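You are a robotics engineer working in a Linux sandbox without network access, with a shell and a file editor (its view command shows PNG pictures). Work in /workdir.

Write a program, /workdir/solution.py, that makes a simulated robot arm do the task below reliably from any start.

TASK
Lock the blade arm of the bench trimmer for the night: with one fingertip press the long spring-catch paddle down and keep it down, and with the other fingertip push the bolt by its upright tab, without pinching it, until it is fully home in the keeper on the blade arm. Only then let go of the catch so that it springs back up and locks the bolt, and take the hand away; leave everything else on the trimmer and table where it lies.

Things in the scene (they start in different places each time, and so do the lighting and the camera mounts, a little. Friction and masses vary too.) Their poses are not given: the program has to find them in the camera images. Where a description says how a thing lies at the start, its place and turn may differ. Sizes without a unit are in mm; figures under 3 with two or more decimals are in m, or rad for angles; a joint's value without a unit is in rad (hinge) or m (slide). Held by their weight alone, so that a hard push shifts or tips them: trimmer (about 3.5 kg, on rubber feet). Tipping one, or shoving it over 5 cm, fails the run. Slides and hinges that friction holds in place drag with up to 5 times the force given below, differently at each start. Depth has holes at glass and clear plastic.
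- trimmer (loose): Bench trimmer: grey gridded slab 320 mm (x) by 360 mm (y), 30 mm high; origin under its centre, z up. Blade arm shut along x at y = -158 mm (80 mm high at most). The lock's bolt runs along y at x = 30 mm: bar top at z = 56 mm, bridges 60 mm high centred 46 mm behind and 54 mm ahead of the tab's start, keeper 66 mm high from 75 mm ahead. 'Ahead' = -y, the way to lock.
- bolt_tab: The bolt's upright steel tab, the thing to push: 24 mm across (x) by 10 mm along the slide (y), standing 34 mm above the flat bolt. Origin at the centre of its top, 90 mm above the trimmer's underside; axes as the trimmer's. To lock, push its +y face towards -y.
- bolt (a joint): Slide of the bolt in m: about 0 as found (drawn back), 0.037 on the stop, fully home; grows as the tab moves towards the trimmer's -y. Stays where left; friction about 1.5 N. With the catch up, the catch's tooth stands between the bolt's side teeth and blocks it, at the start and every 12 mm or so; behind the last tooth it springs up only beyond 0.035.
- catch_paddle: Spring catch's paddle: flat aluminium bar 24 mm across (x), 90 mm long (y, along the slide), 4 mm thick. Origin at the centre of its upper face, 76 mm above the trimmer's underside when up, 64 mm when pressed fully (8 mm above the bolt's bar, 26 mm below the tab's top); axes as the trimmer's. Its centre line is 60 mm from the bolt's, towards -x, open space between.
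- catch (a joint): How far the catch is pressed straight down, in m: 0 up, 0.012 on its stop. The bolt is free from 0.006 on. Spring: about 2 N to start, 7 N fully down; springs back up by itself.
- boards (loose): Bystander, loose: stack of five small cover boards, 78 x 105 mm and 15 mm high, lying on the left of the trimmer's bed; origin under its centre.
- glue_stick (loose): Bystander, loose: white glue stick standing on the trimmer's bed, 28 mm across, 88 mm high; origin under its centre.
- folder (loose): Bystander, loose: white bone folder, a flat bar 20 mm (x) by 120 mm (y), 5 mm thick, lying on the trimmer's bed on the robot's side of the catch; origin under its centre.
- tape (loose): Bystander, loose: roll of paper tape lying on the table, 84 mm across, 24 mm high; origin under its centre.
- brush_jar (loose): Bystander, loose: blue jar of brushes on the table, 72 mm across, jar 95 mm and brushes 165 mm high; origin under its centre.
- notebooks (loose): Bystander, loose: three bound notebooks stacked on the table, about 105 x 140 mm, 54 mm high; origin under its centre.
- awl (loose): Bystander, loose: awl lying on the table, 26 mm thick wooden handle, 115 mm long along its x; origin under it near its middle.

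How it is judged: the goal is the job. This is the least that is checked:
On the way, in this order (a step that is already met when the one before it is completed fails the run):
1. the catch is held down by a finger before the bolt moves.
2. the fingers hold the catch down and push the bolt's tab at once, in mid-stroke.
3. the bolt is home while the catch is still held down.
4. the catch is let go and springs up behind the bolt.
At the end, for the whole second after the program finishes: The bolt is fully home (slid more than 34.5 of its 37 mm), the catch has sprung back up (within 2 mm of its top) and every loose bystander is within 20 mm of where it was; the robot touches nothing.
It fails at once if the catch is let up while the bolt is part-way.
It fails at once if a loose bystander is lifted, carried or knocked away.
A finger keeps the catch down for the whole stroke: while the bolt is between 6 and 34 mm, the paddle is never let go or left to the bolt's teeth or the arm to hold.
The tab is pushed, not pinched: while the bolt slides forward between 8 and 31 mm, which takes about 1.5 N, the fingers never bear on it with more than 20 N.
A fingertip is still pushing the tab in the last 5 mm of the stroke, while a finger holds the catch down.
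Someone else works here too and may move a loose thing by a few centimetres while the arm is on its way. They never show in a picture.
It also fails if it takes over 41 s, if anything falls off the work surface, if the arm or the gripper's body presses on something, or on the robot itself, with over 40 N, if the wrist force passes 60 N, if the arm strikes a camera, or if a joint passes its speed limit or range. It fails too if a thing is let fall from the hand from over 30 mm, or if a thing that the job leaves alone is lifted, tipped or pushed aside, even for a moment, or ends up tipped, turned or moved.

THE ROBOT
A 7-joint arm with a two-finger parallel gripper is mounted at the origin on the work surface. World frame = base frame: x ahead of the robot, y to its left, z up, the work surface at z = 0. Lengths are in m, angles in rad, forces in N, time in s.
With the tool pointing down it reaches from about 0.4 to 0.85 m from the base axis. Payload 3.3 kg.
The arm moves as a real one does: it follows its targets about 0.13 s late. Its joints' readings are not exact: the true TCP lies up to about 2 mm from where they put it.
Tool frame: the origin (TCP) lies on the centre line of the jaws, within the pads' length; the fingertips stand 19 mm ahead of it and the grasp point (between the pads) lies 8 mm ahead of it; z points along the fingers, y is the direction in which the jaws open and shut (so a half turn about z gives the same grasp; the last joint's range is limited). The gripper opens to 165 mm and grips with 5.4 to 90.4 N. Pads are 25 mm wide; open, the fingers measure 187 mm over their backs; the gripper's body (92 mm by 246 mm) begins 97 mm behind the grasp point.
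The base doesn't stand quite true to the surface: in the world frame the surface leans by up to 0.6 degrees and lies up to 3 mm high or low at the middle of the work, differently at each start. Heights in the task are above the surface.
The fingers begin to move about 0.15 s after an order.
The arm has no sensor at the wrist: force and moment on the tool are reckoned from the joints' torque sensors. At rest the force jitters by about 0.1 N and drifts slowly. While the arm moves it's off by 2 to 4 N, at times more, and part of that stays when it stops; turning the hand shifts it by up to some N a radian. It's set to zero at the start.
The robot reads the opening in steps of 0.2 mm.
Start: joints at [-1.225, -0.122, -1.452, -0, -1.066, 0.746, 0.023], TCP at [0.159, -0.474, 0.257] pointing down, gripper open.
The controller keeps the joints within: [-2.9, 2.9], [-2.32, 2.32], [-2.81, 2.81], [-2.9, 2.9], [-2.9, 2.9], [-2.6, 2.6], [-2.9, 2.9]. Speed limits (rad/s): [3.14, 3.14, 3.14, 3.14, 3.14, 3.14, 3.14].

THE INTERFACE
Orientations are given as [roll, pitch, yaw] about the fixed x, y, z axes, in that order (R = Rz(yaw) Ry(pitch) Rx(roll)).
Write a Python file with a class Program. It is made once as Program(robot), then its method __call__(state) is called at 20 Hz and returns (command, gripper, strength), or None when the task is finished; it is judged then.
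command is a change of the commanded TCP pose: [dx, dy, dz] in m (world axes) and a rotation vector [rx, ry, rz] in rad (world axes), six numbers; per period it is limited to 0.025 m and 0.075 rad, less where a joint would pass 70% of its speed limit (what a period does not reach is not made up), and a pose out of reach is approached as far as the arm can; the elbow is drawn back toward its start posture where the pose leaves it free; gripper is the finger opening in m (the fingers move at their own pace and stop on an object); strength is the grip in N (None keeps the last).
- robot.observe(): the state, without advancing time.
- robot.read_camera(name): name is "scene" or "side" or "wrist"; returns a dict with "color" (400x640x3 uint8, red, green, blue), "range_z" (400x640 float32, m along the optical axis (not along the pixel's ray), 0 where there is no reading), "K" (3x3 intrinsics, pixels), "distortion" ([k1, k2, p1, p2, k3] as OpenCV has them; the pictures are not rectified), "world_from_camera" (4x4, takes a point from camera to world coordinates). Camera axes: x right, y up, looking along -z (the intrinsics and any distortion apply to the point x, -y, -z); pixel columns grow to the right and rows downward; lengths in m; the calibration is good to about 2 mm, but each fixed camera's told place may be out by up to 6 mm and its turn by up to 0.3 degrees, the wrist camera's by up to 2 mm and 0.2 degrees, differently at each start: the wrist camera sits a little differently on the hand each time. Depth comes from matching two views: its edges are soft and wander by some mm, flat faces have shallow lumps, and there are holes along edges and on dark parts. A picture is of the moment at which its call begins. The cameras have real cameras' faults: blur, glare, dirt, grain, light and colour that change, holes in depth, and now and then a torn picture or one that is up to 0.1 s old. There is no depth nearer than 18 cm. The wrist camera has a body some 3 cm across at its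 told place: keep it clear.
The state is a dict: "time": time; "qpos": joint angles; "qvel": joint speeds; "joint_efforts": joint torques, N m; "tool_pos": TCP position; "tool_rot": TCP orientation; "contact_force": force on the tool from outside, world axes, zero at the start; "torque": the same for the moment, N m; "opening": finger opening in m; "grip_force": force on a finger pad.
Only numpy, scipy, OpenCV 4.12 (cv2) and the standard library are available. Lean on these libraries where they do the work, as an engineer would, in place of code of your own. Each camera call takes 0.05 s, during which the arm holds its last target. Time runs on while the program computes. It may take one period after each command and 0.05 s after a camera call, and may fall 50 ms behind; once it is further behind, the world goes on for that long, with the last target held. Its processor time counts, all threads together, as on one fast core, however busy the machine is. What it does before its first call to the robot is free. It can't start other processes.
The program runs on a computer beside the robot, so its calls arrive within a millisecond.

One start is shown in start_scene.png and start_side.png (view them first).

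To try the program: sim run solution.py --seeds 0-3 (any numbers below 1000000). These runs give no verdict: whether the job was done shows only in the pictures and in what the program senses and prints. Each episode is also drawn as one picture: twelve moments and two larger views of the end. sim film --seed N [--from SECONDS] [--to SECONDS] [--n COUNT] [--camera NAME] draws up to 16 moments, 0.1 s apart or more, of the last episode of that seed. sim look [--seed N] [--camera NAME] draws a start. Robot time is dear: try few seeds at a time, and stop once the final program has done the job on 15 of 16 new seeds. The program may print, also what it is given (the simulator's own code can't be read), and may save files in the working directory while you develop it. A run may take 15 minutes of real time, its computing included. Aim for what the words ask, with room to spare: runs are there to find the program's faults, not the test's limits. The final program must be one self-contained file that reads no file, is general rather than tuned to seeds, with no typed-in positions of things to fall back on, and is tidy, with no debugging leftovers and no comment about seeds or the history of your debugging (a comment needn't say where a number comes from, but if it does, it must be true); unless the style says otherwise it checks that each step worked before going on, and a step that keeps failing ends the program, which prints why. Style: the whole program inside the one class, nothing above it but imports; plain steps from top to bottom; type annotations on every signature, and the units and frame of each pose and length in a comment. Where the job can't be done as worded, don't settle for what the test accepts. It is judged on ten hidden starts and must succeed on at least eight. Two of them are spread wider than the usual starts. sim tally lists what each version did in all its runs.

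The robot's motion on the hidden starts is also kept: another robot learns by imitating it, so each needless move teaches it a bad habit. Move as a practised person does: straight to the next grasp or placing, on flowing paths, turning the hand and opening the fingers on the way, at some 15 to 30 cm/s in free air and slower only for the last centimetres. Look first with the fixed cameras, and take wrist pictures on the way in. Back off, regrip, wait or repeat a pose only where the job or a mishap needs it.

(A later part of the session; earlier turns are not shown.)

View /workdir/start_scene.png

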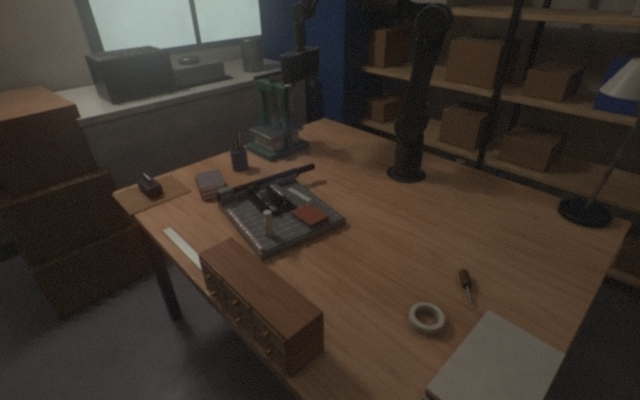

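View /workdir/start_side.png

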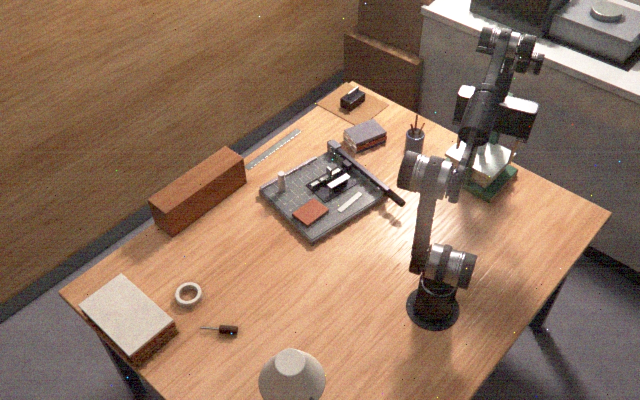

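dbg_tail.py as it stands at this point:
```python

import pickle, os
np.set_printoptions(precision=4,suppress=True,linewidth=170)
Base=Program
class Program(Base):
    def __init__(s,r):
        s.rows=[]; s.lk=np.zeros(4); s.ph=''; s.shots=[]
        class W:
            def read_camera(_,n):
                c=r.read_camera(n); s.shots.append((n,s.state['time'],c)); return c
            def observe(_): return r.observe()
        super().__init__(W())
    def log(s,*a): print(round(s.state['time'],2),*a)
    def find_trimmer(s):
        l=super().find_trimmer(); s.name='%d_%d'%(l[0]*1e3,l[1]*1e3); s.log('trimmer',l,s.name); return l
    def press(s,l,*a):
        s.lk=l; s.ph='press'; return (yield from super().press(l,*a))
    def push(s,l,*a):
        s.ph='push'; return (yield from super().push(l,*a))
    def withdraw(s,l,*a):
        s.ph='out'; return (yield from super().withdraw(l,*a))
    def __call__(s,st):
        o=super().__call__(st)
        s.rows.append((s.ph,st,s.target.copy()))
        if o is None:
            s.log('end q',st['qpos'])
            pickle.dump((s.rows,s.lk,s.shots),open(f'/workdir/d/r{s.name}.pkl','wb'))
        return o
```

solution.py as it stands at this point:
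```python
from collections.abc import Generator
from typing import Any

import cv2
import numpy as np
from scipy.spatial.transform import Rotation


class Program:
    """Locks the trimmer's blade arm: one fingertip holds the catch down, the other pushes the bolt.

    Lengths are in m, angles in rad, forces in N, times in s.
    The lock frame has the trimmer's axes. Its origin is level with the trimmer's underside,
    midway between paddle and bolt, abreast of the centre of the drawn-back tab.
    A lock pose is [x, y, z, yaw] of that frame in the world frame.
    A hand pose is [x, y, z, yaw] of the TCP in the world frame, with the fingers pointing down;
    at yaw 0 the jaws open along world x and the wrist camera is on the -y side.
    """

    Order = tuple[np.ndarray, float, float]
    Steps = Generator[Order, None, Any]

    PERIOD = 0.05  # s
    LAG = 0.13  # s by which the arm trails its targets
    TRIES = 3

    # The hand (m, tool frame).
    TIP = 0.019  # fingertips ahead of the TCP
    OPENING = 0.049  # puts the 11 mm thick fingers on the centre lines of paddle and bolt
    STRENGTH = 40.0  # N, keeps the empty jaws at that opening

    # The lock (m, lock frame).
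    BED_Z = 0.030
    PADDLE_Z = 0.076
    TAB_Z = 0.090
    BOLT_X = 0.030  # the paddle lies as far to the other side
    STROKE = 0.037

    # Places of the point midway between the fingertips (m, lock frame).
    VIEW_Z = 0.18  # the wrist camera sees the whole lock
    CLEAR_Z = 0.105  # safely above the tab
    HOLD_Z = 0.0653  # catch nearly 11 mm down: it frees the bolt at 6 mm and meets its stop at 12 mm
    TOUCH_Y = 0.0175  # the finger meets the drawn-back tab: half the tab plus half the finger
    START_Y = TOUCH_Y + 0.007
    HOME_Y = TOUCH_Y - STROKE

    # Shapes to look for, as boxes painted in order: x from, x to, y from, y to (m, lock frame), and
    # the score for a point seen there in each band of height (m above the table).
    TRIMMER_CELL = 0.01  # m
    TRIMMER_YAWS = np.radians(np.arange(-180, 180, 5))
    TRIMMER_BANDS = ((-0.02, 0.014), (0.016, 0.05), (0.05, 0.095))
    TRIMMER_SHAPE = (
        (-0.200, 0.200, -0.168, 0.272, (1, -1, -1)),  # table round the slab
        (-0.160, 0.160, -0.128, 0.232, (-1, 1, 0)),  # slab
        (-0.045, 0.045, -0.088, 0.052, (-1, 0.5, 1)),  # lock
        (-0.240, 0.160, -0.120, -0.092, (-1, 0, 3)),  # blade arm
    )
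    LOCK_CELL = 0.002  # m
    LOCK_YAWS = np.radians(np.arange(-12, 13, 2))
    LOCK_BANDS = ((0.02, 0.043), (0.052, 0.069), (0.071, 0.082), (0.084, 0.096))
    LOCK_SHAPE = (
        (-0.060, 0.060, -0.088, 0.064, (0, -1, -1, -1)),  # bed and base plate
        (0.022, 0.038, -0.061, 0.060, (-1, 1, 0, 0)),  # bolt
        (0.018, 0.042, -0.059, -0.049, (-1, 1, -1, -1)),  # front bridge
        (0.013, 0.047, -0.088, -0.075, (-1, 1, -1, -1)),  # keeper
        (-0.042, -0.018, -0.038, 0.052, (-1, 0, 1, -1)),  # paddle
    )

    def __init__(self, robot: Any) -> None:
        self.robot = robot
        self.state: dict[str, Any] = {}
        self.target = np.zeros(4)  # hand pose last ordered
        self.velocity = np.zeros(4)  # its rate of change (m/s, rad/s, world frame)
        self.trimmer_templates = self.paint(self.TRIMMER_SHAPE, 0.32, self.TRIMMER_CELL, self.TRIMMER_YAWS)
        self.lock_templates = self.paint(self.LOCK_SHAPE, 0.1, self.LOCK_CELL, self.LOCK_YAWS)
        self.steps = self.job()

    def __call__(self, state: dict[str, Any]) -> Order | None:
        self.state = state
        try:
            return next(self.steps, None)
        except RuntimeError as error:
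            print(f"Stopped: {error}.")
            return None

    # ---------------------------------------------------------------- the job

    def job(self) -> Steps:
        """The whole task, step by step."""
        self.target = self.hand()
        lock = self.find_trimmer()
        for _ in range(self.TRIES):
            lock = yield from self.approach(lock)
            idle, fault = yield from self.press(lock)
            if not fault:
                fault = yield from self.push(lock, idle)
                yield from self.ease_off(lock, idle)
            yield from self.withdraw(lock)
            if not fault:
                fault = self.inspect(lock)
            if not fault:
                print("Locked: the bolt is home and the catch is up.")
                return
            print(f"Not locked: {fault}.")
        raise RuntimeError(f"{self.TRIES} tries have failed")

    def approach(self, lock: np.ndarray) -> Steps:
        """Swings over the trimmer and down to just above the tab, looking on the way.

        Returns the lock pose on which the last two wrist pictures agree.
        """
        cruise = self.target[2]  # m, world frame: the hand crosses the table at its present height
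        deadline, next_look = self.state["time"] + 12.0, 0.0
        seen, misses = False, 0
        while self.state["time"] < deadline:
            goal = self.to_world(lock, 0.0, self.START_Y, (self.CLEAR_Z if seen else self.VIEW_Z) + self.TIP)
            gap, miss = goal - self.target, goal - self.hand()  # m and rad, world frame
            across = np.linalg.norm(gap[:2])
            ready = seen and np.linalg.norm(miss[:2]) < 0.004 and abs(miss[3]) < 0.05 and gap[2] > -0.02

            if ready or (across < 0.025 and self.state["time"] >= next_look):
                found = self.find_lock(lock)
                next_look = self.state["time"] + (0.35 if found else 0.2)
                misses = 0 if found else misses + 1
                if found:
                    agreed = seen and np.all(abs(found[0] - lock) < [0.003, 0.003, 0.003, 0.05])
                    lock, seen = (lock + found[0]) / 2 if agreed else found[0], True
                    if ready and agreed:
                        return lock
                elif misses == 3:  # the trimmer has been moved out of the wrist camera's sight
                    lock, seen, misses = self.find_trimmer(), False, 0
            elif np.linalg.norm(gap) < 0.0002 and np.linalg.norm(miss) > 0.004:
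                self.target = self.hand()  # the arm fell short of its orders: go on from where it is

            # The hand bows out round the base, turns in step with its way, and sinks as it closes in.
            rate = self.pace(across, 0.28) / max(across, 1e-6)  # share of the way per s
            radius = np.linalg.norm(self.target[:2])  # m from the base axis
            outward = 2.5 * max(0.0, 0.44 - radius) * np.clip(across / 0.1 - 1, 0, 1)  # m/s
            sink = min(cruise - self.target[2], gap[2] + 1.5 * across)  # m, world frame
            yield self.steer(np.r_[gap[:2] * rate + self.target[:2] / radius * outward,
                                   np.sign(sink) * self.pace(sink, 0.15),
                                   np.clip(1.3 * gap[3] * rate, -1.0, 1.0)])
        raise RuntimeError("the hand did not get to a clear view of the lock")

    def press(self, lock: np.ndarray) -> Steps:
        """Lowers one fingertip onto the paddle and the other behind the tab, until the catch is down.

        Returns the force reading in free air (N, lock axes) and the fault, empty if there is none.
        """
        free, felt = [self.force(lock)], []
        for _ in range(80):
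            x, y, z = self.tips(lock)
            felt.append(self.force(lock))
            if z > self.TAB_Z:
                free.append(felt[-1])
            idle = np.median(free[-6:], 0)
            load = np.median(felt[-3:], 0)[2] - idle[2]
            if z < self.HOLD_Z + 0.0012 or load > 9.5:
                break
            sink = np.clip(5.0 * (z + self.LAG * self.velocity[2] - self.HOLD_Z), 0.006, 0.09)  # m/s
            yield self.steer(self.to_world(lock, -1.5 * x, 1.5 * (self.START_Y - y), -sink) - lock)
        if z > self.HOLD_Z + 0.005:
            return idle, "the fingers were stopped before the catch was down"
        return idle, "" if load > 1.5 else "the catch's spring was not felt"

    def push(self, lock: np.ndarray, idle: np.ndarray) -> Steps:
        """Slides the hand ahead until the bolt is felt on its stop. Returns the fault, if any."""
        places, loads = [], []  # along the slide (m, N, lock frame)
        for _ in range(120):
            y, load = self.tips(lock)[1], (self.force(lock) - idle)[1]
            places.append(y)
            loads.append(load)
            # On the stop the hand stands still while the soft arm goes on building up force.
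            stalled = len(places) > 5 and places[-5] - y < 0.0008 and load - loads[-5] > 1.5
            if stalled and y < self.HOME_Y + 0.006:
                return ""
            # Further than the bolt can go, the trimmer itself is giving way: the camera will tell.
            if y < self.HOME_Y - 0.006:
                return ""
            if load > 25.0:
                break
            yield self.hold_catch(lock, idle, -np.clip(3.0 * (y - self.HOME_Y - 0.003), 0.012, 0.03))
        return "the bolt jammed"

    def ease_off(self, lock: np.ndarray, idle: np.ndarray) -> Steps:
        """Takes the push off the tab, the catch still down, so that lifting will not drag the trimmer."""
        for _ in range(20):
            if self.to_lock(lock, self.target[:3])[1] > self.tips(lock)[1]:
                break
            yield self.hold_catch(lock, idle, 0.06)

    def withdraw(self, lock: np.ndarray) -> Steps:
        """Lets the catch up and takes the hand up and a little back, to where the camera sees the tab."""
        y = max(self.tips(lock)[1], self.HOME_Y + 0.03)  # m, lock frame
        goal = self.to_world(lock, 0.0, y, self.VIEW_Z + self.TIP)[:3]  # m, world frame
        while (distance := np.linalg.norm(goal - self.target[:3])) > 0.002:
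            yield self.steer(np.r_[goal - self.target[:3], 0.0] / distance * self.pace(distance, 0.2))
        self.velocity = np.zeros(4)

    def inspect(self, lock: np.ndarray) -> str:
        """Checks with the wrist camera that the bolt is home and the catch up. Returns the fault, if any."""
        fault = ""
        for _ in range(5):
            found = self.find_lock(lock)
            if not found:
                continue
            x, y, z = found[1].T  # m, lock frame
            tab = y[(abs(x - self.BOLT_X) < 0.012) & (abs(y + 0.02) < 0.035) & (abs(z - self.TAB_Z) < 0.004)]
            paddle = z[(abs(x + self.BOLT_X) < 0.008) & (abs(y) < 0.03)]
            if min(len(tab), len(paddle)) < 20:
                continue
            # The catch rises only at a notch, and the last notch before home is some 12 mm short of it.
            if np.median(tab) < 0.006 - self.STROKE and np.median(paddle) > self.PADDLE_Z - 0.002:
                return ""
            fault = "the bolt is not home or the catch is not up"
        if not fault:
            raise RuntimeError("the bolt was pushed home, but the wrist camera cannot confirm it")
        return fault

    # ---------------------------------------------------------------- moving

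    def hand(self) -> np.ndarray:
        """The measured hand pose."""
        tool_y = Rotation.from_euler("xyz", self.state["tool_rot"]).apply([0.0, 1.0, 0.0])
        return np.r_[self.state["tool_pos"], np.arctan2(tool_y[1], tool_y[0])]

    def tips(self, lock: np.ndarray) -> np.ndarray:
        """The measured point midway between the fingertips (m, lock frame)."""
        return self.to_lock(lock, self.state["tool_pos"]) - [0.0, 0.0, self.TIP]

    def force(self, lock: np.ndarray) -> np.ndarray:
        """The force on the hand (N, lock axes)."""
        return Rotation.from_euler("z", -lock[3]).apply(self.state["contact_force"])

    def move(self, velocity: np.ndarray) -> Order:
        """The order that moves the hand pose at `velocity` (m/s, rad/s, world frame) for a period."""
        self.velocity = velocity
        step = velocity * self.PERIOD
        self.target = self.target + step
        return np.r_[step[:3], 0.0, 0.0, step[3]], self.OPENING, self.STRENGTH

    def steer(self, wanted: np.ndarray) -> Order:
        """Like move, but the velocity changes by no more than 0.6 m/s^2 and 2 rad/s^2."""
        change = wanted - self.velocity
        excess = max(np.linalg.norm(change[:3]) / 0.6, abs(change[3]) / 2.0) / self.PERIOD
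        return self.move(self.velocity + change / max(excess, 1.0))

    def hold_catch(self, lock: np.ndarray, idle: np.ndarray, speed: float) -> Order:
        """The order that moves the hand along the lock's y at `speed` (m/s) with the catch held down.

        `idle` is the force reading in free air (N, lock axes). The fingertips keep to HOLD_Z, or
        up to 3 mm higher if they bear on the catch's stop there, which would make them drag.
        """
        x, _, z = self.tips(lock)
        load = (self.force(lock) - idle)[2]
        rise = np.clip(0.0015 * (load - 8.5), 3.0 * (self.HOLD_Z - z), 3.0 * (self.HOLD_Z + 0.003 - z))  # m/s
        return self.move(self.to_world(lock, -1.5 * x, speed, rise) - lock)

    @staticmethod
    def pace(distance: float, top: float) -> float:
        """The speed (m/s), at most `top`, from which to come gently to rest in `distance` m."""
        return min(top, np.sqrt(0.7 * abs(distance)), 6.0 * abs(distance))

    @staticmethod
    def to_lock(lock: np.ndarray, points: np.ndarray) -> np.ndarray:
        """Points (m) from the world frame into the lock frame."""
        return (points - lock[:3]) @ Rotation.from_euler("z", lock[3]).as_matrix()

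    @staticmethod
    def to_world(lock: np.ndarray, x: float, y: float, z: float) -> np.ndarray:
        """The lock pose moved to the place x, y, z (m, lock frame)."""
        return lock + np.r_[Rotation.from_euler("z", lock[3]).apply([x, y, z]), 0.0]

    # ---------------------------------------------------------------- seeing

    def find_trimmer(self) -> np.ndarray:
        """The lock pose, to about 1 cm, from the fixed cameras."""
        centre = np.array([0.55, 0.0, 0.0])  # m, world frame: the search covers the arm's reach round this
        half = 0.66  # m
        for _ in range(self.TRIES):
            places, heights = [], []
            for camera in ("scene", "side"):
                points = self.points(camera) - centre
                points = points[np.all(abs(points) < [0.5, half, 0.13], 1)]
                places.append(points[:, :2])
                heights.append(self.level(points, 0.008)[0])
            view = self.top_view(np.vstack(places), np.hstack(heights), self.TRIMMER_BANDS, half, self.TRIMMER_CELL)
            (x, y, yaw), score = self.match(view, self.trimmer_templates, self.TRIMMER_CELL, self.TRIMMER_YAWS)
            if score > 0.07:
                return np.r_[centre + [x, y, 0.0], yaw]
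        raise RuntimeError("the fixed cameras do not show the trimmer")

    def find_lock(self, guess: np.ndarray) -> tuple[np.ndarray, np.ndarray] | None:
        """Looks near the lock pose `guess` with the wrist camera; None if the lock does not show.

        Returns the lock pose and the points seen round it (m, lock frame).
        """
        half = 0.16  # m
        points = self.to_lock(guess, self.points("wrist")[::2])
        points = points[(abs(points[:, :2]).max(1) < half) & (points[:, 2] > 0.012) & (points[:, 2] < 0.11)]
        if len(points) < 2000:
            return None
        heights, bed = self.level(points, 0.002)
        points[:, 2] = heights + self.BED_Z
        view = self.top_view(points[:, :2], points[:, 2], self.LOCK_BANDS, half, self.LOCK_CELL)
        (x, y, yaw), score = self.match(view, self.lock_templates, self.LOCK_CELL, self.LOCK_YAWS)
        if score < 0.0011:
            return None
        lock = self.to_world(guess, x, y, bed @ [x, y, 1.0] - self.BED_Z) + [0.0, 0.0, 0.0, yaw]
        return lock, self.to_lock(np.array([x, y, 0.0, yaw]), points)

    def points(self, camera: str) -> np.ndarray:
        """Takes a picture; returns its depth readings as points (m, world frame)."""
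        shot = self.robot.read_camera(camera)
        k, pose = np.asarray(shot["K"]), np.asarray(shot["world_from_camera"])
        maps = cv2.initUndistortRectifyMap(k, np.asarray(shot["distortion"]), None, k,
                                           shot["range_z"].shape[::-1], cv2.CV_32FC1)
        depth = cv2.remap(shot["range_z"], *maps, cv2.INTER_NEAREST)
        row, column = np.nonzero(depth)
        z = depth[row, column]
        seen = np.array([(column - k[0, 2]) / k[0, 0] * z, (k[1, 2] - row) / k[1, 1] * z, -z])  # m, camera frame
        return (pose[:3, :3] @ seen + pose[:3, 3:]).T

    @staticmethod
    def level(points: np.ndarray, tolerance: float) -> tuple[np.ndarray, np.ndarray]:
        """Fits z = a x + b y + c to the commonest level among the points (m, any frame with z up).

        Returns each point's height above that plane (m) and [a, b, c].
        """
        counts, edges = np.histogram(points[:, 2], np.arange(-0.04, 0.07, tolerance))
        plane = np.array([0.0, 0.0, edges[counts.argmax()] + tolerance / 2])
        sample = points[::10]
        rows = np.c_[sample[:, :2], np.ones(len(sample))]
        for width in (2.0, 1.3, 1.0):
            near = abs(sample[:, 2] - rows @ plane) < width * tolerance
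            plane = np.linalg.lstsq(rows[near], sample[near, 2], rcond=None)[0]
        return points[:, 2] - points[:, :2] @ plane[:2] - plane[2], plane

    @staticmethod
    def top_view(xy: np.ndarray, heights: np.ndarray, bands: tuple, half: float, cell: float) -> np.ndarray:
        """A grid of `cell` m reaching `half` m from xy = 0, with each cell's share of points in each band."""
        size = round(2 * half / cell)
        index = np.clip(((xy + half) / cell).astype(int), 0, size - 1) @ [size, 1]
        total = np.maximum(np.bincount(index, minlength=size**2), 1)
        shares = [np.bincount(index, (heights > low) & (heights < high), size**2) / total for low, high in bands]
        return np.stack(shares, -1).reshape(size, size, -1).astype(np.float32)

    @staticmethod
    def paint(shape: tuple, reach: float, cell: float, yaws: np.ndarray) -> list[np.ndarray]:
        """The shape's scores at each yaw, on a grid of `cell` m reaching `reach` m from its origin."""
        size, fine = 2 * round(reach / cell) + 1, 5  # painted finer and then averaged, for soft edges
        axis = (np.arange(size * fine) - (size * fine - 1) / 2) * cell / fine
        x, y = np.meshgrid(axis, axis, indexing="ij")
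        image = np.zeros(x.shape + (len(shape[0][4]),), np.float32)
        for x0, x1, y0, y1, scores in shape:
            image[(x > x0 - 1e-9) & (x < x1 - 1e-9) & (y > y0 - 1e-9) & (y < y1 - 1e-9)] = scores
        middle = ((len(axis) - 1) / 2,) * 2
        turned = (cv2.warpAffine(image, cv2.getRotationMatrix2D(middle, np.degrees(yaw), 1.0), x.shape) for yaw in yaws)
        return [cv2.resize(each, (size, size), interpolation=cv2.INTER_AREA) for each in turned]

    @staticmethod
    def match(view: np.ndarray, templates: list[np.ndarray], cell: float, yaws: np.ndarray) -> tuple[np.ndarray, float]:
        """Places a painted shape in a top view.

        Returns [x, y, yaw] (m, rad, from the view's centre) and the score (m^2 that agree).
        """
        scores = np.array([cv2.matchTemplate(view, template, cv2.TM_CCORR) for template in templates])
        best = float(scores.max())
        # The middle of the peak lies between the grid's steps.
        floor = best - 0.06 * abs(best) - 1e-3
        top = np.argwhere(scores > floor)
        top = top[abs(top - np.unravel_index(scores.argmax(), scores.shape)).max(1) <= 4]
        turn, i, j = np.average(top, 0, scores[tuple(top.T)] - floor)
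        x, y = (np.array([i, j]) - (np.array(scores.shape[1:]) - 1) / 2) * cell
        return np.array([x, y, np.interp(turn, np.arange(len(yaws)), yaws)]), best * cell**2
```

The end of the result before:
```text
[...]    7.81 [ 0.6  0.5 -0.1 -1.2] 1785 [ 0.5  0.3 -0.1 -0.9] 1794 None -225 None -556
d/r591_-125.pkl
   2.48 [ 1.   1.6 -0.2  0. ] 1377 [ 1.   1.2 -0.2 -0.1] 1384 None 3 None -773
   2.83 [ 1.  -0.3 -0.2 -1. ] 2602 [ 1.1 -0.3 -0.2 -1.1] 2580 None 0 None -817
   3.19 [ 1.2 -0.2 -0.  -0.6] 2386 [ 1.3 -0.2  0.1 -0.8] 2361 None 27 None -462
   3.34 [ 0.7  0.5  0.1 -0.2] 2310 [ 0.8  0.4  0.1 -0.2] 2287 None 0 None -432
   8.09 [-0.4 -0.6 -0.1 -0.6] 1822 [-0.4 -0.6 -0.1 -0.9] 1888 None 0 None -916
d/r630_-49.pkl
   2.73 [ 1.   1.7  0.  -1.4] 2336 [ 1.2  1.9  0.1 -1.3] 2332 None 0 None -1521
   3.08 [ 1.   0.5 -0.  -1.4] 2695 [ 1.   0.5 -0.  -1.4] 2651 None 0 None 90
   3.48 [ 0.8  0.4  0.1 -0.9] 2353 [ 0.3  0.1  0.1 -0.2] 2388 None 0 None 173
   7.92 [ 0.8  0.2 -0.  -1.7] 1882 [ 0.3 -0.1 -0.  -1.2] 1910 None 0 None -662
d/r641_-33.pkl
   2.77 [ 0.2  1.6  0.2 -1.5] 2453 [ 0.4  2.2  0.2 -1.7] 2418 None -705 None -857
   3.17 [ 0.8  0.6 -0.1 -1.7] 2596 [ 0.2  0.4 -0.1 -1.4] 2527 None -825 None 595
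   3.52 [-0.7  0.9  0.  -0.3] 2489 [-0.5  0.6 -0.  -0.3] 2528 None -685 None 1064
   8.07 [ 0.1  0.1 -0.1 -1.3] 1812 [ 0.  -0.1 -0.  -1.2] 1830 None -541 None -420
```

```bash
cd /workdir; sed -i 's/score < 0.0011/score < 0.0012/' solution.py; cat > dbg_tail.py <<'E'

import pickle, os
np.set_printoptions(precision=1,suppress=True,linewidth=170,floatmode='fixed')
Base=Program
FF=np.array([1e3,1e3,1e3,57.3])
OFF=None
class Program(Base):
    def __init__(s,r):
        s.rows=[]; s.lk=np.zeros(4); s.ph=''; s.shots=[]; s.name=None
        class W:
            def read_camera(_,n):
                c=r.read_camera(n); s.shots.append((n,s.state['time'],c)); return c
        super().__init__(W())
    def log(s,*a): print(round(s.state['time'],2),*a)
    def match(s,*a):
        r=Base.match(*a); s.sc=round(r[1]*1e6); return r
    def find_trimmer(s):
        l=super().find_trimmer(); first=s.name is None
        if first: s.name='%d_%d'%(l[0]*1e3,l[1]*1e3)
        s.log('trimmer',l*FF,s.sc,s.name)
        if first and OFF: l=s.to_world(l,*OFF[int(l[0]*1e4)%len(OFF)],0)+[0,0,0,.1]; s.log('faked',l*FF)
        return l
    def find_lock(s,g):
        f=super().find_lock(g); ex=[]
        if f and s.ph=='out':
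            x,y,z=f[1].T; tab=y[(abs(x-.03)<.012)&(abs(y+.02)<.035)&(abs(z-.09)<.004)]
            ex=['tab',len(tab),round(np.median(tab)*1e3,1),'pad',round(1e3*np.median(z[(abs(x+.03)<.008)&(abs(y)<.03)]),1)]
        s.log('look',f and (f[0]-g)*FF,s.sc,*ex); return f
    def approach(s,l):
        s.ph=''; return (yield from super().approach(l))
    def press(s,l,*a):
        s.lk=l; s.ph='press'; r=yield from super().press(l,*a); s.log('pressed',s.tips(l)*1e3,s.force(l)-r[0],r[1]); return r
    def push(s,l,idle):
        s.ph='push'; n=len(s.rows); r=yield from super().push(l,idle)
        P=np.array([s.to_lock(l,q[1]['tool_pos'])-[0,0,.019] for q in s.rows[n:]])*1e3
        F=np.array([Rotation.from_euler('z',-l[3]).apply(q[1]['contact_force'])-idle for q in s.rows[n:]])
        m=(P[:,1]<17)&(P[:,1]>-15)
        s.log('home',s.tips(l)*1e3,s.force(l)-idle,r,'| stroke z',np.array([P[m,2].min(),P[m,2].max()]),'|x|',abs(P[m,0]).max().round(1),'Fy',F[m,1].max().round(1),'Fz',np.array([F[m,2].min(),F[m,2].max()])); return r
    def withdraw(s,l,*a):
        s.ph='out'; return (yield from super().withdraw(l,*a))
    def __call__(s,st):
        o=super().__call__(st)
        s.rows.append((s.ph,st,s.target.copy()))
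        if o is None:
            s.log('q7',st['qpos'][6].round(2))
            pickle.dump((s.rows,s.lk,s.shots),open(f'/workdir/d/r{s.name}.pkl','wb'))
        return o
E
cat solution.py dbg_tail.py > dev.py; sim run dev.py --seeds 10-17 | grep -v -e drawn -e printed: | sed 's/(forces smoothed.*limit)//'
```

```text
seed 10: ran (10.0 s, 0.15 s of it while the program computed)
  peaks : {'wrist_N': 15.32, 'joint_speed': 0.24}
    0.0 trimmer [630.7  38.9   0.0   5.7] 125651 630_38
    3.05 look [-3.1 -1.7  2.7 -1.6] 2429
    3.4 look [-0.9 -1.2 -0.3  1.0] 2812
    3.75 look [-0.5 -0.1 -0.3  0.5] 2553
    4.0 look [-1.0 -0.2 -0.2  0.9] 2395
    5.1 pressed [ 0.1 24.1 66.4] [-1.5  0.1  4.6] 
    7.45 home [ -0.0 -20.2  64.9] [ 0.9 15.5  6.0]  | stroke z [64.9 65.0] |x| 1.1 Fy 13.2 Fz [3.9 8.1]
    8.65 look [ 0.1 -1.1 -0.0 -0.9] 1856 tab 261 -36.5 pad 75.9
    Locked: the bolt is home and the catch is up.
    8.65 q7 1.58
seed 11: ran (10.09 s, 0.09 s of it while the program computed)
  peaks : {'wrist_N': 17.52, 'joint_speed': 0.26}
    0.0 trimmer [522.3  88.8   0.0  -2.3] 140057 522_88
    2.94 look [-5.4  8.8 -0.9  1.3] 1970
    3.29 look [ 0.5 -0.2 -0.2 -0.6] 2637
    3.64 look [-0.0 -0.2 -0.4 -0.0] 2559
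    3.94 look [ 0.1 -0.4 -0.3 -0.1] 2420
    5.04 pressed [-0.3 24.7 66.4] [ 0.4 -0.2  4.5] 
    7.49 home [  0.2 -20.9  65.4] [ 2.6 17.1 -2.8]  | stroke z [64.5 65.2] |x| 1.2 Fy 14.7 Fz [-5.6  3.7]
    8.74 look [-0.5 -1.4  0.0 -0.4] 1995 tab 222 -35.0 pad 75.8
    Locked: the bolt is home and the catch is up.
    8.74 q7 1.82
seed 12: ran (9.8 s, 0.1 s of it while the program computed)
  peaks : {'wrist_N': 15.73, 'joint_speed': 0.29}
    0.0 trimmer [582.5  58.8   0.0 -12.3] 131576 582_58
    2.95 look [-4.3  3.7  4.2  0.1] 1972
    3.35 look [ 0.7 -0.2 -0.2 -0.6] 2590
    3.7 look [-1.0  0.1 -0.1  1.0] 2545
    3.9 look [-1.0 -0.1 -0.1  1.1] 2434
    5.05 pressed [-0.6 24.6 66.1] [-0.4 -0.9  4.7] 
    7.25 home [ -0.1 -18.3  65.3] [ 0.5 16.1 -3.2]  | stroke z [64.3 65.2] |x| 0.8 Fy 13.1 Fz [-4.1 -1.2]
    8.45 look [-0.4 -0.9  0.0 -0.1] 1805 tab 218 -36.7 pad 76.1
    Locked: the bolt is home and the catch is up.
    8.45 q7 1.93
seed 13: ran (9.72 s, 0.12 s of it while the program computed)
  peaks : {'wrist_N': 12.07, 'joint_speed': 0.24}
    0.0 trimmer [610.1 106.9   0.0   6.6] 128976 610_106
    3.17 look [-1.2  1.9  3.7 -1.0] 2397
    3.52 look [ 0.2 -0.6 -0.3  0.0] 2637
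    3.92 look [-0.3 -0.2 -0.2  0.3] 2570
    4.12 look [-0.3 -0.5 -0.2  0.8] 2427
    5.22 pressed [-0.1 24.0 66.5] [-1.0 -0.3  3.4] 
    7.27 home [ -0.2 -18.5  65.1] [ 0.1 11.9  0.1]  | stroke z [64.1 65.0] |x| 0.4 Fy 10.3 Fz [-1.0  6.6]
    8.37 look [-0.0 -1.6  0.0 -0.3] 1906 tab 245 -35.8 pad 75.8
    Locked: the bolt is home and the catch is up.
    8.37 q7 1.68
seed 14: ran (9.42 s, 0.12 s of it while the program computed)
  peaks : {'wrist_N': 14.31, 'joint_speed': 0.2}
    0.0 trimmer [ 525.1 -109.2    0.0   22.7] 141349 525_-109
    2.33 look [-1.9 -3.1  1.7  1.7] 1933
    2.73 look [-0.9 -0.4 -0.3 -0.5] 2858
    3.08 look [-0.5 -0.5 -0.0  0.3] 2629
    3.33 look [-0.5 -0.1  0.1  0.4] 2422
    4.42 pressed [-0.4 25.0 66.5] [-1.0 -0.7  4.6] 
    6.83 home [ -1.1 -19.2  65.2] [-1.6 14.6  1.9]  | stroke z [64.0 65.1] |x| 0.9 Fy 11.1 Fz [-1.7  4.7]
    8.07 look [ 0.3 -0.6 -0.0 -0.7] 1924 tab 230 -36.2 pad 75.9
    Locked: the bolt is home and the catch is up.
    8.07 q7 0.97
seed 15: ran (9.57 s, 0.12 s of it while the program computed)
  peaks : {'wrist_N': 14.92, 'joint_speed': 0.27}
    0.0 trimmer [551.7  19.2   0.0  -5.0] 140165 551_19
    2.77 look [6.3 4.0 1.7 0.7] 2016
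    3.17 look [-1.1 -0.8 -0.5  0.0] 2725
    3.52 look [-0.2 -0.5 -0.4  0.2] 2600
    3.77 look [-0.3 -0.1 -0.2  0.2] 2443
    4.87 pressed [-0.6 24.1 66.4] [1.2 1.0 3.5] 
    7.07 home [ -0.5 -19.7  65.2] [ 0.3 16.1 -1.3]  | stroke z [64.1 65.1] |x| 0.4 Fy 13.5 Fz [-3.1  4.2]
    8.22 look [ 0.1 -1.8  0.0 -1.0] 1809 tab 235 -36.4 pad 75.7
    Locked: the bolt is home and the catch is up.
    8.22 q7 1.73
seed 16: ran (9.87 s, 0.22 s of it while the program computed)
  peaks : {'wrist_N': 17.77, 'joint_speed': 0.24}
    0.0 trimmer [468.2  28.7   0.0   7.2] 131739 468_28
    2.77 look [-9.2  5.3  3.8  0.4] 1987
    3.17 look [ 0.8 -1.4 -0.2 -0.9] 2746
    3.52 look [ 0.3 -0.6  0.1 -0.2] 2509
    3.77 look [-0.4 -0.3  0.1  0.5] 2344
    4.87 pressed [-0.3 25.0 66.1] [-0.2 -0.8  4.5] 
    7.27 home [ -0.8 -20.2  65.1] [-0.4 16.5  4.3]  | stroke z [64.6 64.9] |x| 0.7 Fy 14.2 Fz [4.7 9.5]
    8.52 look [-0.2 -1.3 -0.0 -0.2] 2044 tab 243 -35.8 pad 76.2
    Locked: the bolt is home and the catch is up.
    8.52 q7 1.56
seed 17: ran (9.52 s, 0.12 s of it while the program computed)
  peaks : {'wrist_N': 15.52, 'joint_speed': 0.25}
    0.0 trimmer [623.5 -73.5   0.0   1.1] 135194 623_-73
    2.72 look [-11.9   4.4   2.0   0.9] 2112
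    3.07 look [-0.8 -1.1 -0.1  0.4] 3012
    3.42 look [ 0.9 -0.2  0.1 -0.8] 2459
    3.67 look [-0.1 -0.1  0.2  0.2] 2355
    4.82 pressed [-0.4 23.9 66.2] [-0.7 -0.7  4.5] 
    6.97 home [ -1.8 -17.6  65.0] [-2.5 15.9 -2.6]  | stroke z [63.6 64.9] |x| 1.8 Fy 14.1 Fz [-2.4  4.2]
    8.17 look [-0.5 -0.4  0.0 -0.5] 1724 tab 217 -37.0 pad 76.1
    Locked: the bolt is home and the catch is up.
    8.17 q7 1.46
8 run
```

```bash
cd /workdir; cat solution.py dbg_tail.py | sed 's/^OFF=None/OFF=[(-.04,-.04),(.04,-.03),(-.035,.035),(0,-.05)]/' > dev.py; sim run dev.py --seeds 20-25 | grep -v -e drawn -e printed: | sed 's/(forces smoothed.*limit)//'
python3 - <<'E'
import pickle,numpy as np
rows,l,_=pickle.load(open('/workdir/d/r551_19.pkl','rb'))
t=np.array([r[1]['time'] for r in rows]);p=np.array([r[1]['tool_pos'] for r in rows])
print(np.round(np.linalg.norm(np.diff(p,axis=0),axis=1)/np.diff(t)*100).astype(int))
E
```

```text
seed 20: ran (9.52 s, 0.12 s of it while the program computed)
  peaks : {'wrist_N': 13.46, 'joint_speed': 0.25}
    0.0 trimmer [603.2 -94.3   0.0  -3.4] 129252 603_-94
    0.0 faked [ 560.9 -131.8    0.0    2.3]
    2.38 look None 445
    2.58 look None 604
    2.83 look [34.4 46.2  5.9 -4.9] 1677
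    3.27 look [-0.3 -0.6 -0.2  0.6] 1558
    3.62 look [ 0.7 -0.9 -0.6 -0.9] 2480
    3.73 look [-0.0 -0.1 -0.3  0.2] 2401
    4.88 pressed [-1.0 24.7 66.1] [ 0.2 -0.8  4.1] 
    7.03 home [ -0.6 -19.0  65.3] [-2.1 14.0  0.4]  | stroke z [63.8 65.2] |x| 0.5 Fy 11.1 Fz [-1.8  3.4]
    8.18 look [ 0.1 -1.6  0.0 -0.3] 1774 tab 243 -35.0 pad 75.7
    Locked: the bolt is home and the catch is up.
    8.18 q7 1.5
seed 21: ran (9.72 s, 0.17 s of it while the program computed)
  peaks : {'wrist_N': 11.85, 'joint_speed': 0.24}
    0.0 trimmer [499.9 113.8   0.0   3.4] 143655 499_113
    0.0 faked [502.9  63.9   0.0   9.1]
    2.87 look None 522
    3.07 look None 901
    3.27 look [-1.2 52.7  4.1 -6.2] 1385
    3.67 look [-0.2 -0.1 -0.1  0.4] 1360
    4.02 look [-0.1 -0.7 -0.3  1.1] 2245
    4.12 look [-0.1  0.0 -0.1 -0.0] 2304
    5.22 pressed [-0.3 23.8 66.3] [-1.9 -0.3  4.7] 
    7.22 home [  1.0 -17.8  65.3] [-0.0 12.2  2.1]  | stroke z [64.5 65.3] |x| 1.4 Fy 8.4 Fz [0.6 2.9]
    8.32 look [ 0.0 -1.6  0.1 -0.4] 1739 tab 284 -35.5 pad 75.9
    Locked: the bolt is home and the catch is up.
    8.32 q7 1.78
seed 22: ran (9.64 s, 0.14 s of it while the program computed)
  peaks : {'wrist_N': 18.28, 'joint_speed': 0.18}
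    0.0 trimmer [ 593.8 -168.5    0.0   16.2] 136415 593_-168
    0.0 faked [ 640.6 -186.2    0.0   22.0]
    2.49 look [-41.2  16.0  -1.7  -4.3] 2156
    3.04 look [-0.5 -0.3 -0.1 -0.3] 3014
    3.39 look [-0.4  0.0  0.1  0.7] 2495
    3.59 look [-0.3 -0.5  0.2  0.5] 2402
    4.69 pressed [-0.2 24.3 66.1] [-2.1  1.0  5.4] 
    7.04 home [ -0.8 -19.0  65.1] [-0.9 17.1  7.3]  | stroke z [64.8 65.1] |x| 0.6 Fy 14.2 Fz [5.6 8.7]
    8.29 look [ 0.5 -1.3 -0.0 -0.8] 1861 tab 264 -34.9 pad 76.1
    Locked: the bolt is home and the catch is up.
    8.29 q7 1.01
seed 23: ran (9.52 s, 0.12 s of it while the program computed)
  peaks : {'wrist_N': 12.91, 'joint_speed': 0.33}
    0.0 trimmer [528.1  46.4   0.0 -30.3] 148604 528_46
    0.0 faked [473.4  32.1   0.0 -24.6]
    2.73 look None 592
    2.98 look [56.8 17.5  5.2 -5.2] 1343
    3.42 look [-0.1 -1.2 -0.2  0.3] 2406
    3.77 look [-0.2 -0.6 -0.2 -0.1] 2446
    4.88 pressed [-0.9 24.2 66.5] [-0.1 -1.1  4.6] 
    7.03 home [  0.0 -19.8  65.5] [-2.7 11.0  2.7]  | stroke z [65.4 65.5] |x| 0.7 Fy 10.7 Fz [0.9 3.8]
    8.18 look [-0.9 -0.7 -0.1 -0.1] 1978 tab 228 -36.5 pad 76.1
    Locked: the bolt is home and the catch is up.
    8.18 q7 2.22
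seed 24: ran (9.99 s, 0.34 s of it while the program computed)
  peaks : {'wrist_N': 14.17, 'joint_speed': 0.22}
    0.0 trimmer [ 497.1 -103.5    0.0    6.8] 135691 497_-103
    0.0 faked [ 503.0 -153.1    0.0   12.5]
    2.23 look None 674
    2.43 look None 1120
    2.63 look None 1078
    2.63 trimmer [ 498.9 -104.4    0.0    6.9] 134549 497_-103
    3.28 look [-4.9  4.1  2.0 -0.6] 1207
    3.63 look [-0.1 -1.6  0.0  0.7] 2385
    4.03 look [ 0.3 -0.2 -0.0 -0.0] 2563
    4.33 look [-0.5 -0.1 -0.1  0.9] 2521
    5.43 pressed [-0.7 24.0 66.4] [-0.3 -0.3  3.2] 
    7.43 home [ -0.8 -16.7  65.4] [-1.8 13.6  5.2]  | stroke z [63.1 65.3] |x| 1.3 Fy 8.0 Fz [1.3 3.3]
    8.58 look [ 0.2 -0.8  0.1 -0.5] 1727 tab 207 -37.0 pad 75.7
    Locked: the bolt is home and the catch is up.
    8.58 q7 1.3
seed 25: ran (9.46 s, 0.11 s of it while the program computed)
  peaks : {'wrist_N': 13.0, 'joint_speed': 0.23}
    0.0 trimmer [562.4 -25.4   0.0   4.1] 135749 562_-25
    0.0 faked [565.9 -75.3   0.0   9.8]
    2.51 look None 562
    2.76 look [ 3.0 56.6  2.6 -3.6] 1305
    3.16 look [ 0.2 -0.8 -0.3  0.3] 1566
    3.51 look [ 0.1 -0.2 -0.3  0.1] 2346
    3.61 look [ 0.0 -0.0 -0.2  0.1] 2398
    4.71 pressed [-0.2 23.8 66.3] [-2.5  0.0  4.6] 
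    6.96 home [ -0.8 -19.8  65.1] [-1.4 13.7  2.2]  | stroke z [63.8 65.1] |x| 0.6 Fy 10.5 Fz [-0.0  6.1]
    8.11 look [ 0.5 -0.9  0.1 -0.7] 1940 tab 250 -36.7 pad 75.7
    Locked: the bolt is home and the catch is up.
    8.11 q7 1.46
6 run
[ 0  0  1  3  8 11 14 17 20 23 25 27 28 28 28 28 29 29 28 28 27 28 28 28
 28 28 28 28 28 28 28 28 28 28 28 28 28 28 28 28 28 28 28 28 28 27 26 25
 23 21 19 16  9 10 14 16 17 16 13 10 12 14 15 15 14  9 11 13 12  7  7  8
  9  9  9  9  9  9  9  8  7  6  4  3  2  2  1  1  1  1  1  1  1  3  3  3
  3  0  1  2  3  3  3  3  3  3  3  3  3  3  3  3  3  3  3  3  3  3  3  2
  2  2  1  1  1  1  1  1  1  1  0  0  0  1  0  0  0  0  3  6 10 15 17 19
 20 21 21 19 18 16 14 12  9  7  5  3]
```

```bash
cd /workdir; sim run solution.py --seeds 100-115 | grep -v -e printed: | sed 's/(forces smoothed.*limit)//'; sim tally
```

```text
seed 100: ran (9.93 s, 0.13 s of it while the program computed)
  peaks : {'wrist_N': 12.86, 'joint_speed': 0.27}
    Locked: the bolt is home and the catch is up.
seed 101: ran (9.22 s, 0.12 s of it while the program computed)
  peaks : {'wrist_N': 13.16, 'joint_speed': 0.28}
    Locked: the bolt is home and the catch is up.
seed 102: ran (9.59 s, 0.09 s of it while the program computed)
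  peaks : {'wrist_N': 14.84, 'joint_speed': 0.31}
    Locked: the bolt is home and the catch is up.
seed 103: ran (9.87 s, 0.12 s of it while the program computed)
  peaks : {'wrist_N': 14.12, 'joint_speed': 0.22}
    Locked: the bolt is home and the catch is up.
seed 104: ran (9.79 s, 0.09 s of it while the program computed)
  peaks : {'wrist_N': 11.47, 'joint_speed': 0.28}
    Locked: the bolt is home and the catch is up.
seed 105: ran (9.52 s, 0.12 s of it while the program computed)
  peaks : {'wrist_N': 15.45, 'joint_speed': 0.23}
    Locked: the bolt is home and the catch is up.
seed 106: ran (9.68 s, 0.08 s of it while the program computed)
  peaks : {'wrist_N': 15.76, 'joint_speed': 0.21}
    Locked: the bolt is home and the catch is up.
seed 107: ran (9.38 s, 0.13 s of it while the program computed)
  peaks : {'wrist_N': 15.64, 'joint_speed': 0.24}
    Locked: the bolt is home and the catch is up.
seed 108: ran (9.34 s, 0.14 s of it while the program computed)
  peaks : {'wrist_N': 18.49, 'joint_speed': 0.29}
    Locked: the bolt is home and the catch is up.
seed 109: ran (9.48 s, 0.23 s of it while the program computed)
  peaks : {'wrist_N': 13.52, 'joint_speed': 0.45}
    Locked: the bolt is home and the catch is up.
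seed 110: ran (9.87 s, 0.17 s of it while the program computed)
  peaks : {'wrist_N': 16.68, 'joint_speed': 0.21}
    Locked: the bolt is home and the catch is up.
seed 111: ran (9.9 s, 0.15 s of it while the program computed)
  peaks : {'wrist_N': 15.75, 'joint_speed': 0.2}
    Locked: the bolt is home and the catch is up.
seed 112: ran (9.8 s, 0.1 s of it while the program computed)
  peaks : {'wrist_N': 13.05, 'joint_speed': 0.28}
    Locked: the bolt is home and the catch is up.
seed 113: ran (8.67 s, 0.12 s of it while the program computed)
  peaks : {'wrist_N': 13.64, 'joint_speed': 0.32}
    Locked: the bolt is home and the catch is up.
seed 114: ran (9.07 s, 0.17 s of it while the program computed)
  peaks : {'wrist_N': 15.48, 'joint_speed': 0.24}
    Locked: the bolt is home and the catch is up.
seed 115: ran (9.31 s, 0.11 s of it while the program computed)
  peaks : {'wrist_N': 13.9, 'joint_speed': 0.26}
    Locked: the bolt is home and the catch is up.
seed 100 drawn, picture: /workdir/pics/film_48_100.png
seed 101 drawn, picture: /workdir/pics/film_48_101.png
seed 102 drawn, picture: /workdir/pics/film_48_102.png
seed 103 drawn, picture: /workdir/pics/film_48_103.png
seed 104 drawn, picture: /workdir/pics/film_48_104.png
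seed 105 drawn, picture: /workdir/pics/film_48_105.png
seed 106 drawn, picture: /workdir/pics/film_48_106.png
seed 107 drawn, picture: /workdir/pics/film_48_107.png
seed 108 drawn, picture: /workdir/pics/film_48_108.png
seed 109 drawn, picture: /workdir/pics/film_48_109.png
seed 110 drawn, picture: /workdir/pics/film_48_110.png
seed 111 drawn, picture: /workdir/pics/film_48_111.png
seed 112 drawn, picture: /workdir/pics/film_48_112.png
seed 113 drawn, picture: /workdir/pics/film_48_113.png
seed 114 drawn, picture: /workdir/pics/film_48_114.png
seed 115 drawn, picture: /workdir/pics/film_48_115.png
16 run
version 1, probe.py: 8 runs, on seeds 0-7; peak wrist force 0 N, highest fall 0 mm, largest shift of a thing to be left alone 0 mm
version 2, probe2.py: 4 runs, on seeds 0-3; peak wrist force 2 N, highest fall 0 mm, largest shift of a thing to be left alone 0 mm
version 3, dev.py: 2 runs, on seeds 0-1; peak wrist force 29 N, highest fall 0 mm, largest shift of a thing to be left alone 3 mm
version 4, dev.py: 4 runs, on seeds 0-3; peak wrist force 17 N, highest fall 0 mm, largest shift of a thing to be left alone 0 mm
version 5, dev.py: 8 runs, on seeds 10-17; peak wrist force 18 N, highest fall 0 mm, largest shift of a thing to be left alone 1 mm
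version 6, dev.py: 6 runs, on seeds 20-25; peak wrist force 18 N, highest fall 0 mm, largest shift of a thing to be left alone 0 mm
version 7, solution.py as it stands: 16 runs, on seeds 100-115; peak wrist force 18 N, highest fall 0 mm, largest shift of a thing to be left alone 2 mm
```

```bash
cd /workdir; python3 - <<'E'
import cv2,numpy as np
im=[cv2.imread(f'pics/film_48_{s}.png')[675:975,60:510] for s in range(100,116)]
cv2.imwrite('a.png',np.vstack([np.hstack(im[i:i+4]) for i in range(0,16,4)]))
E
sim film --seed 108 --from 4 --to 7.6 --n 12 --camera wrist
```

View /workdir/a.png

```text
picture: /workdir/pics/part_0_108.png
```

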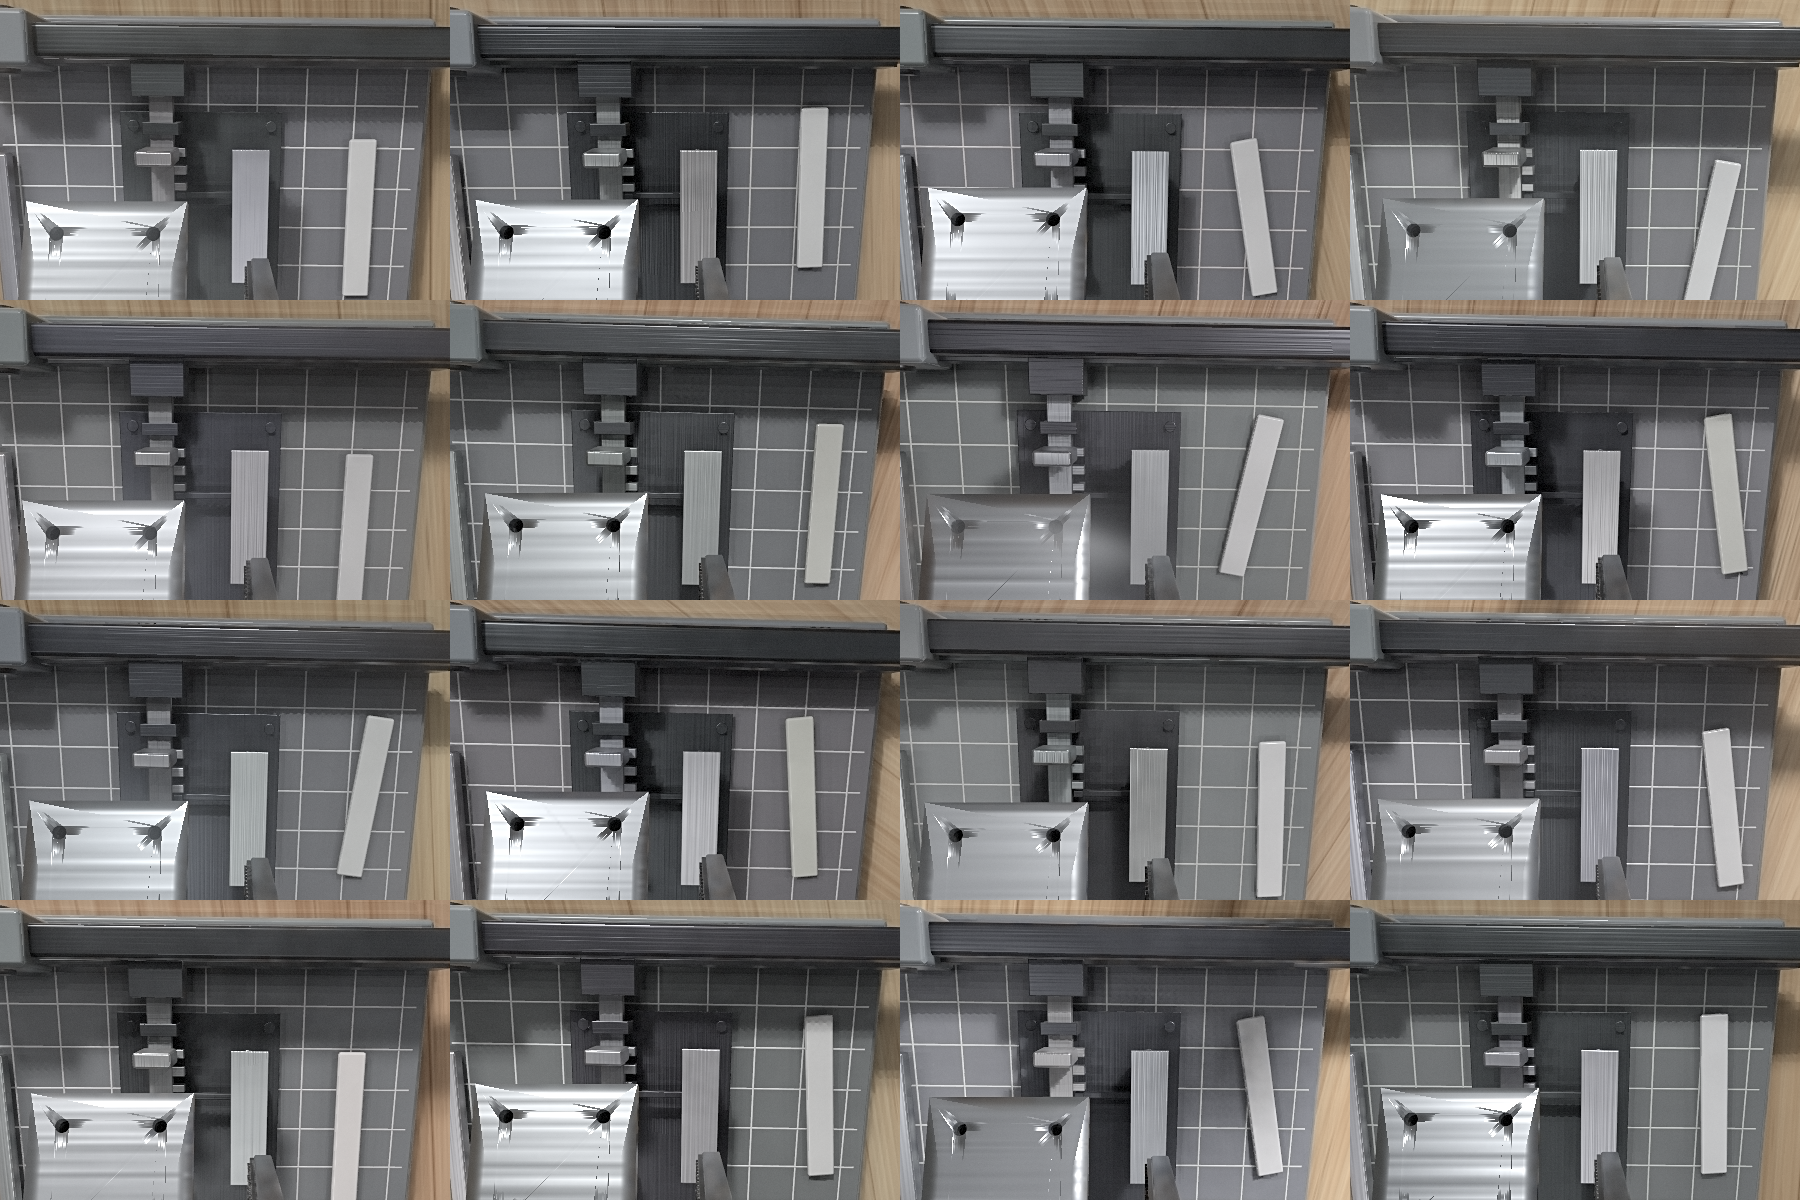

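View /workdir/pics/part_0_108.png

```bash
cd /workdir; rm -rf d __pycache__ a.png b.png c.png coarse.py probe.py probe2.py dev.py dbg_tail.py t.py tr.py v.py util.py; grep -n -i -E "seed|dbg|log\(|open\(" solution.py; ls
```

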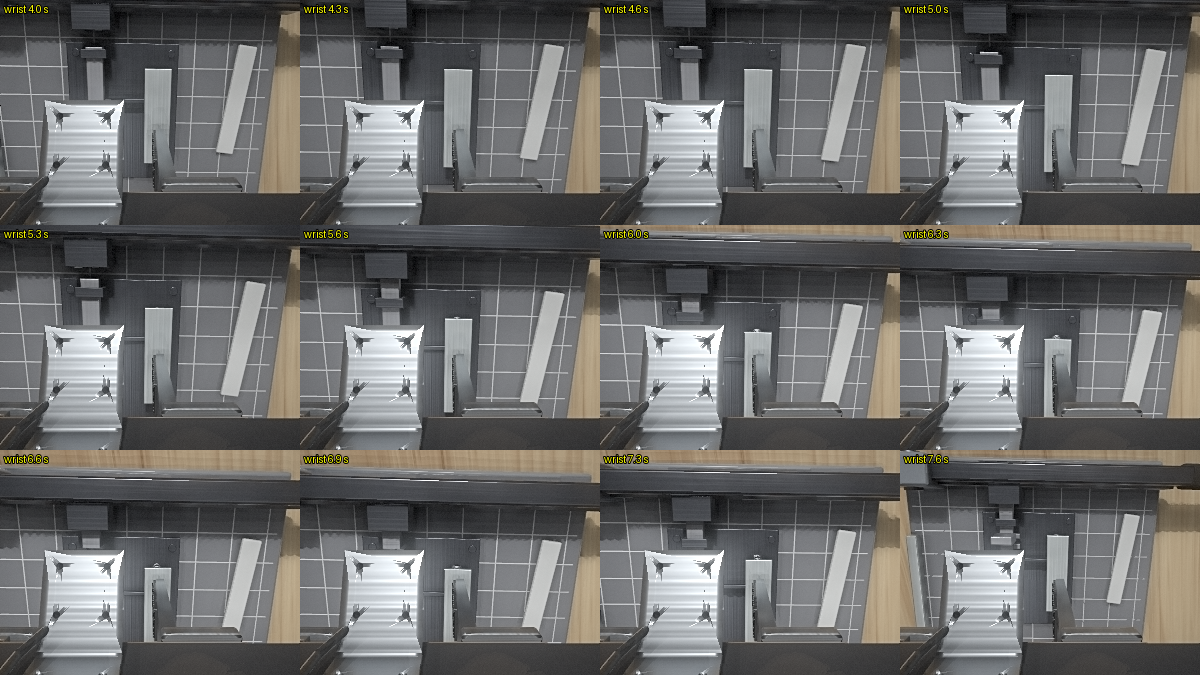

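```text
pics
solution.py
start_scene.png
start_side.png
```

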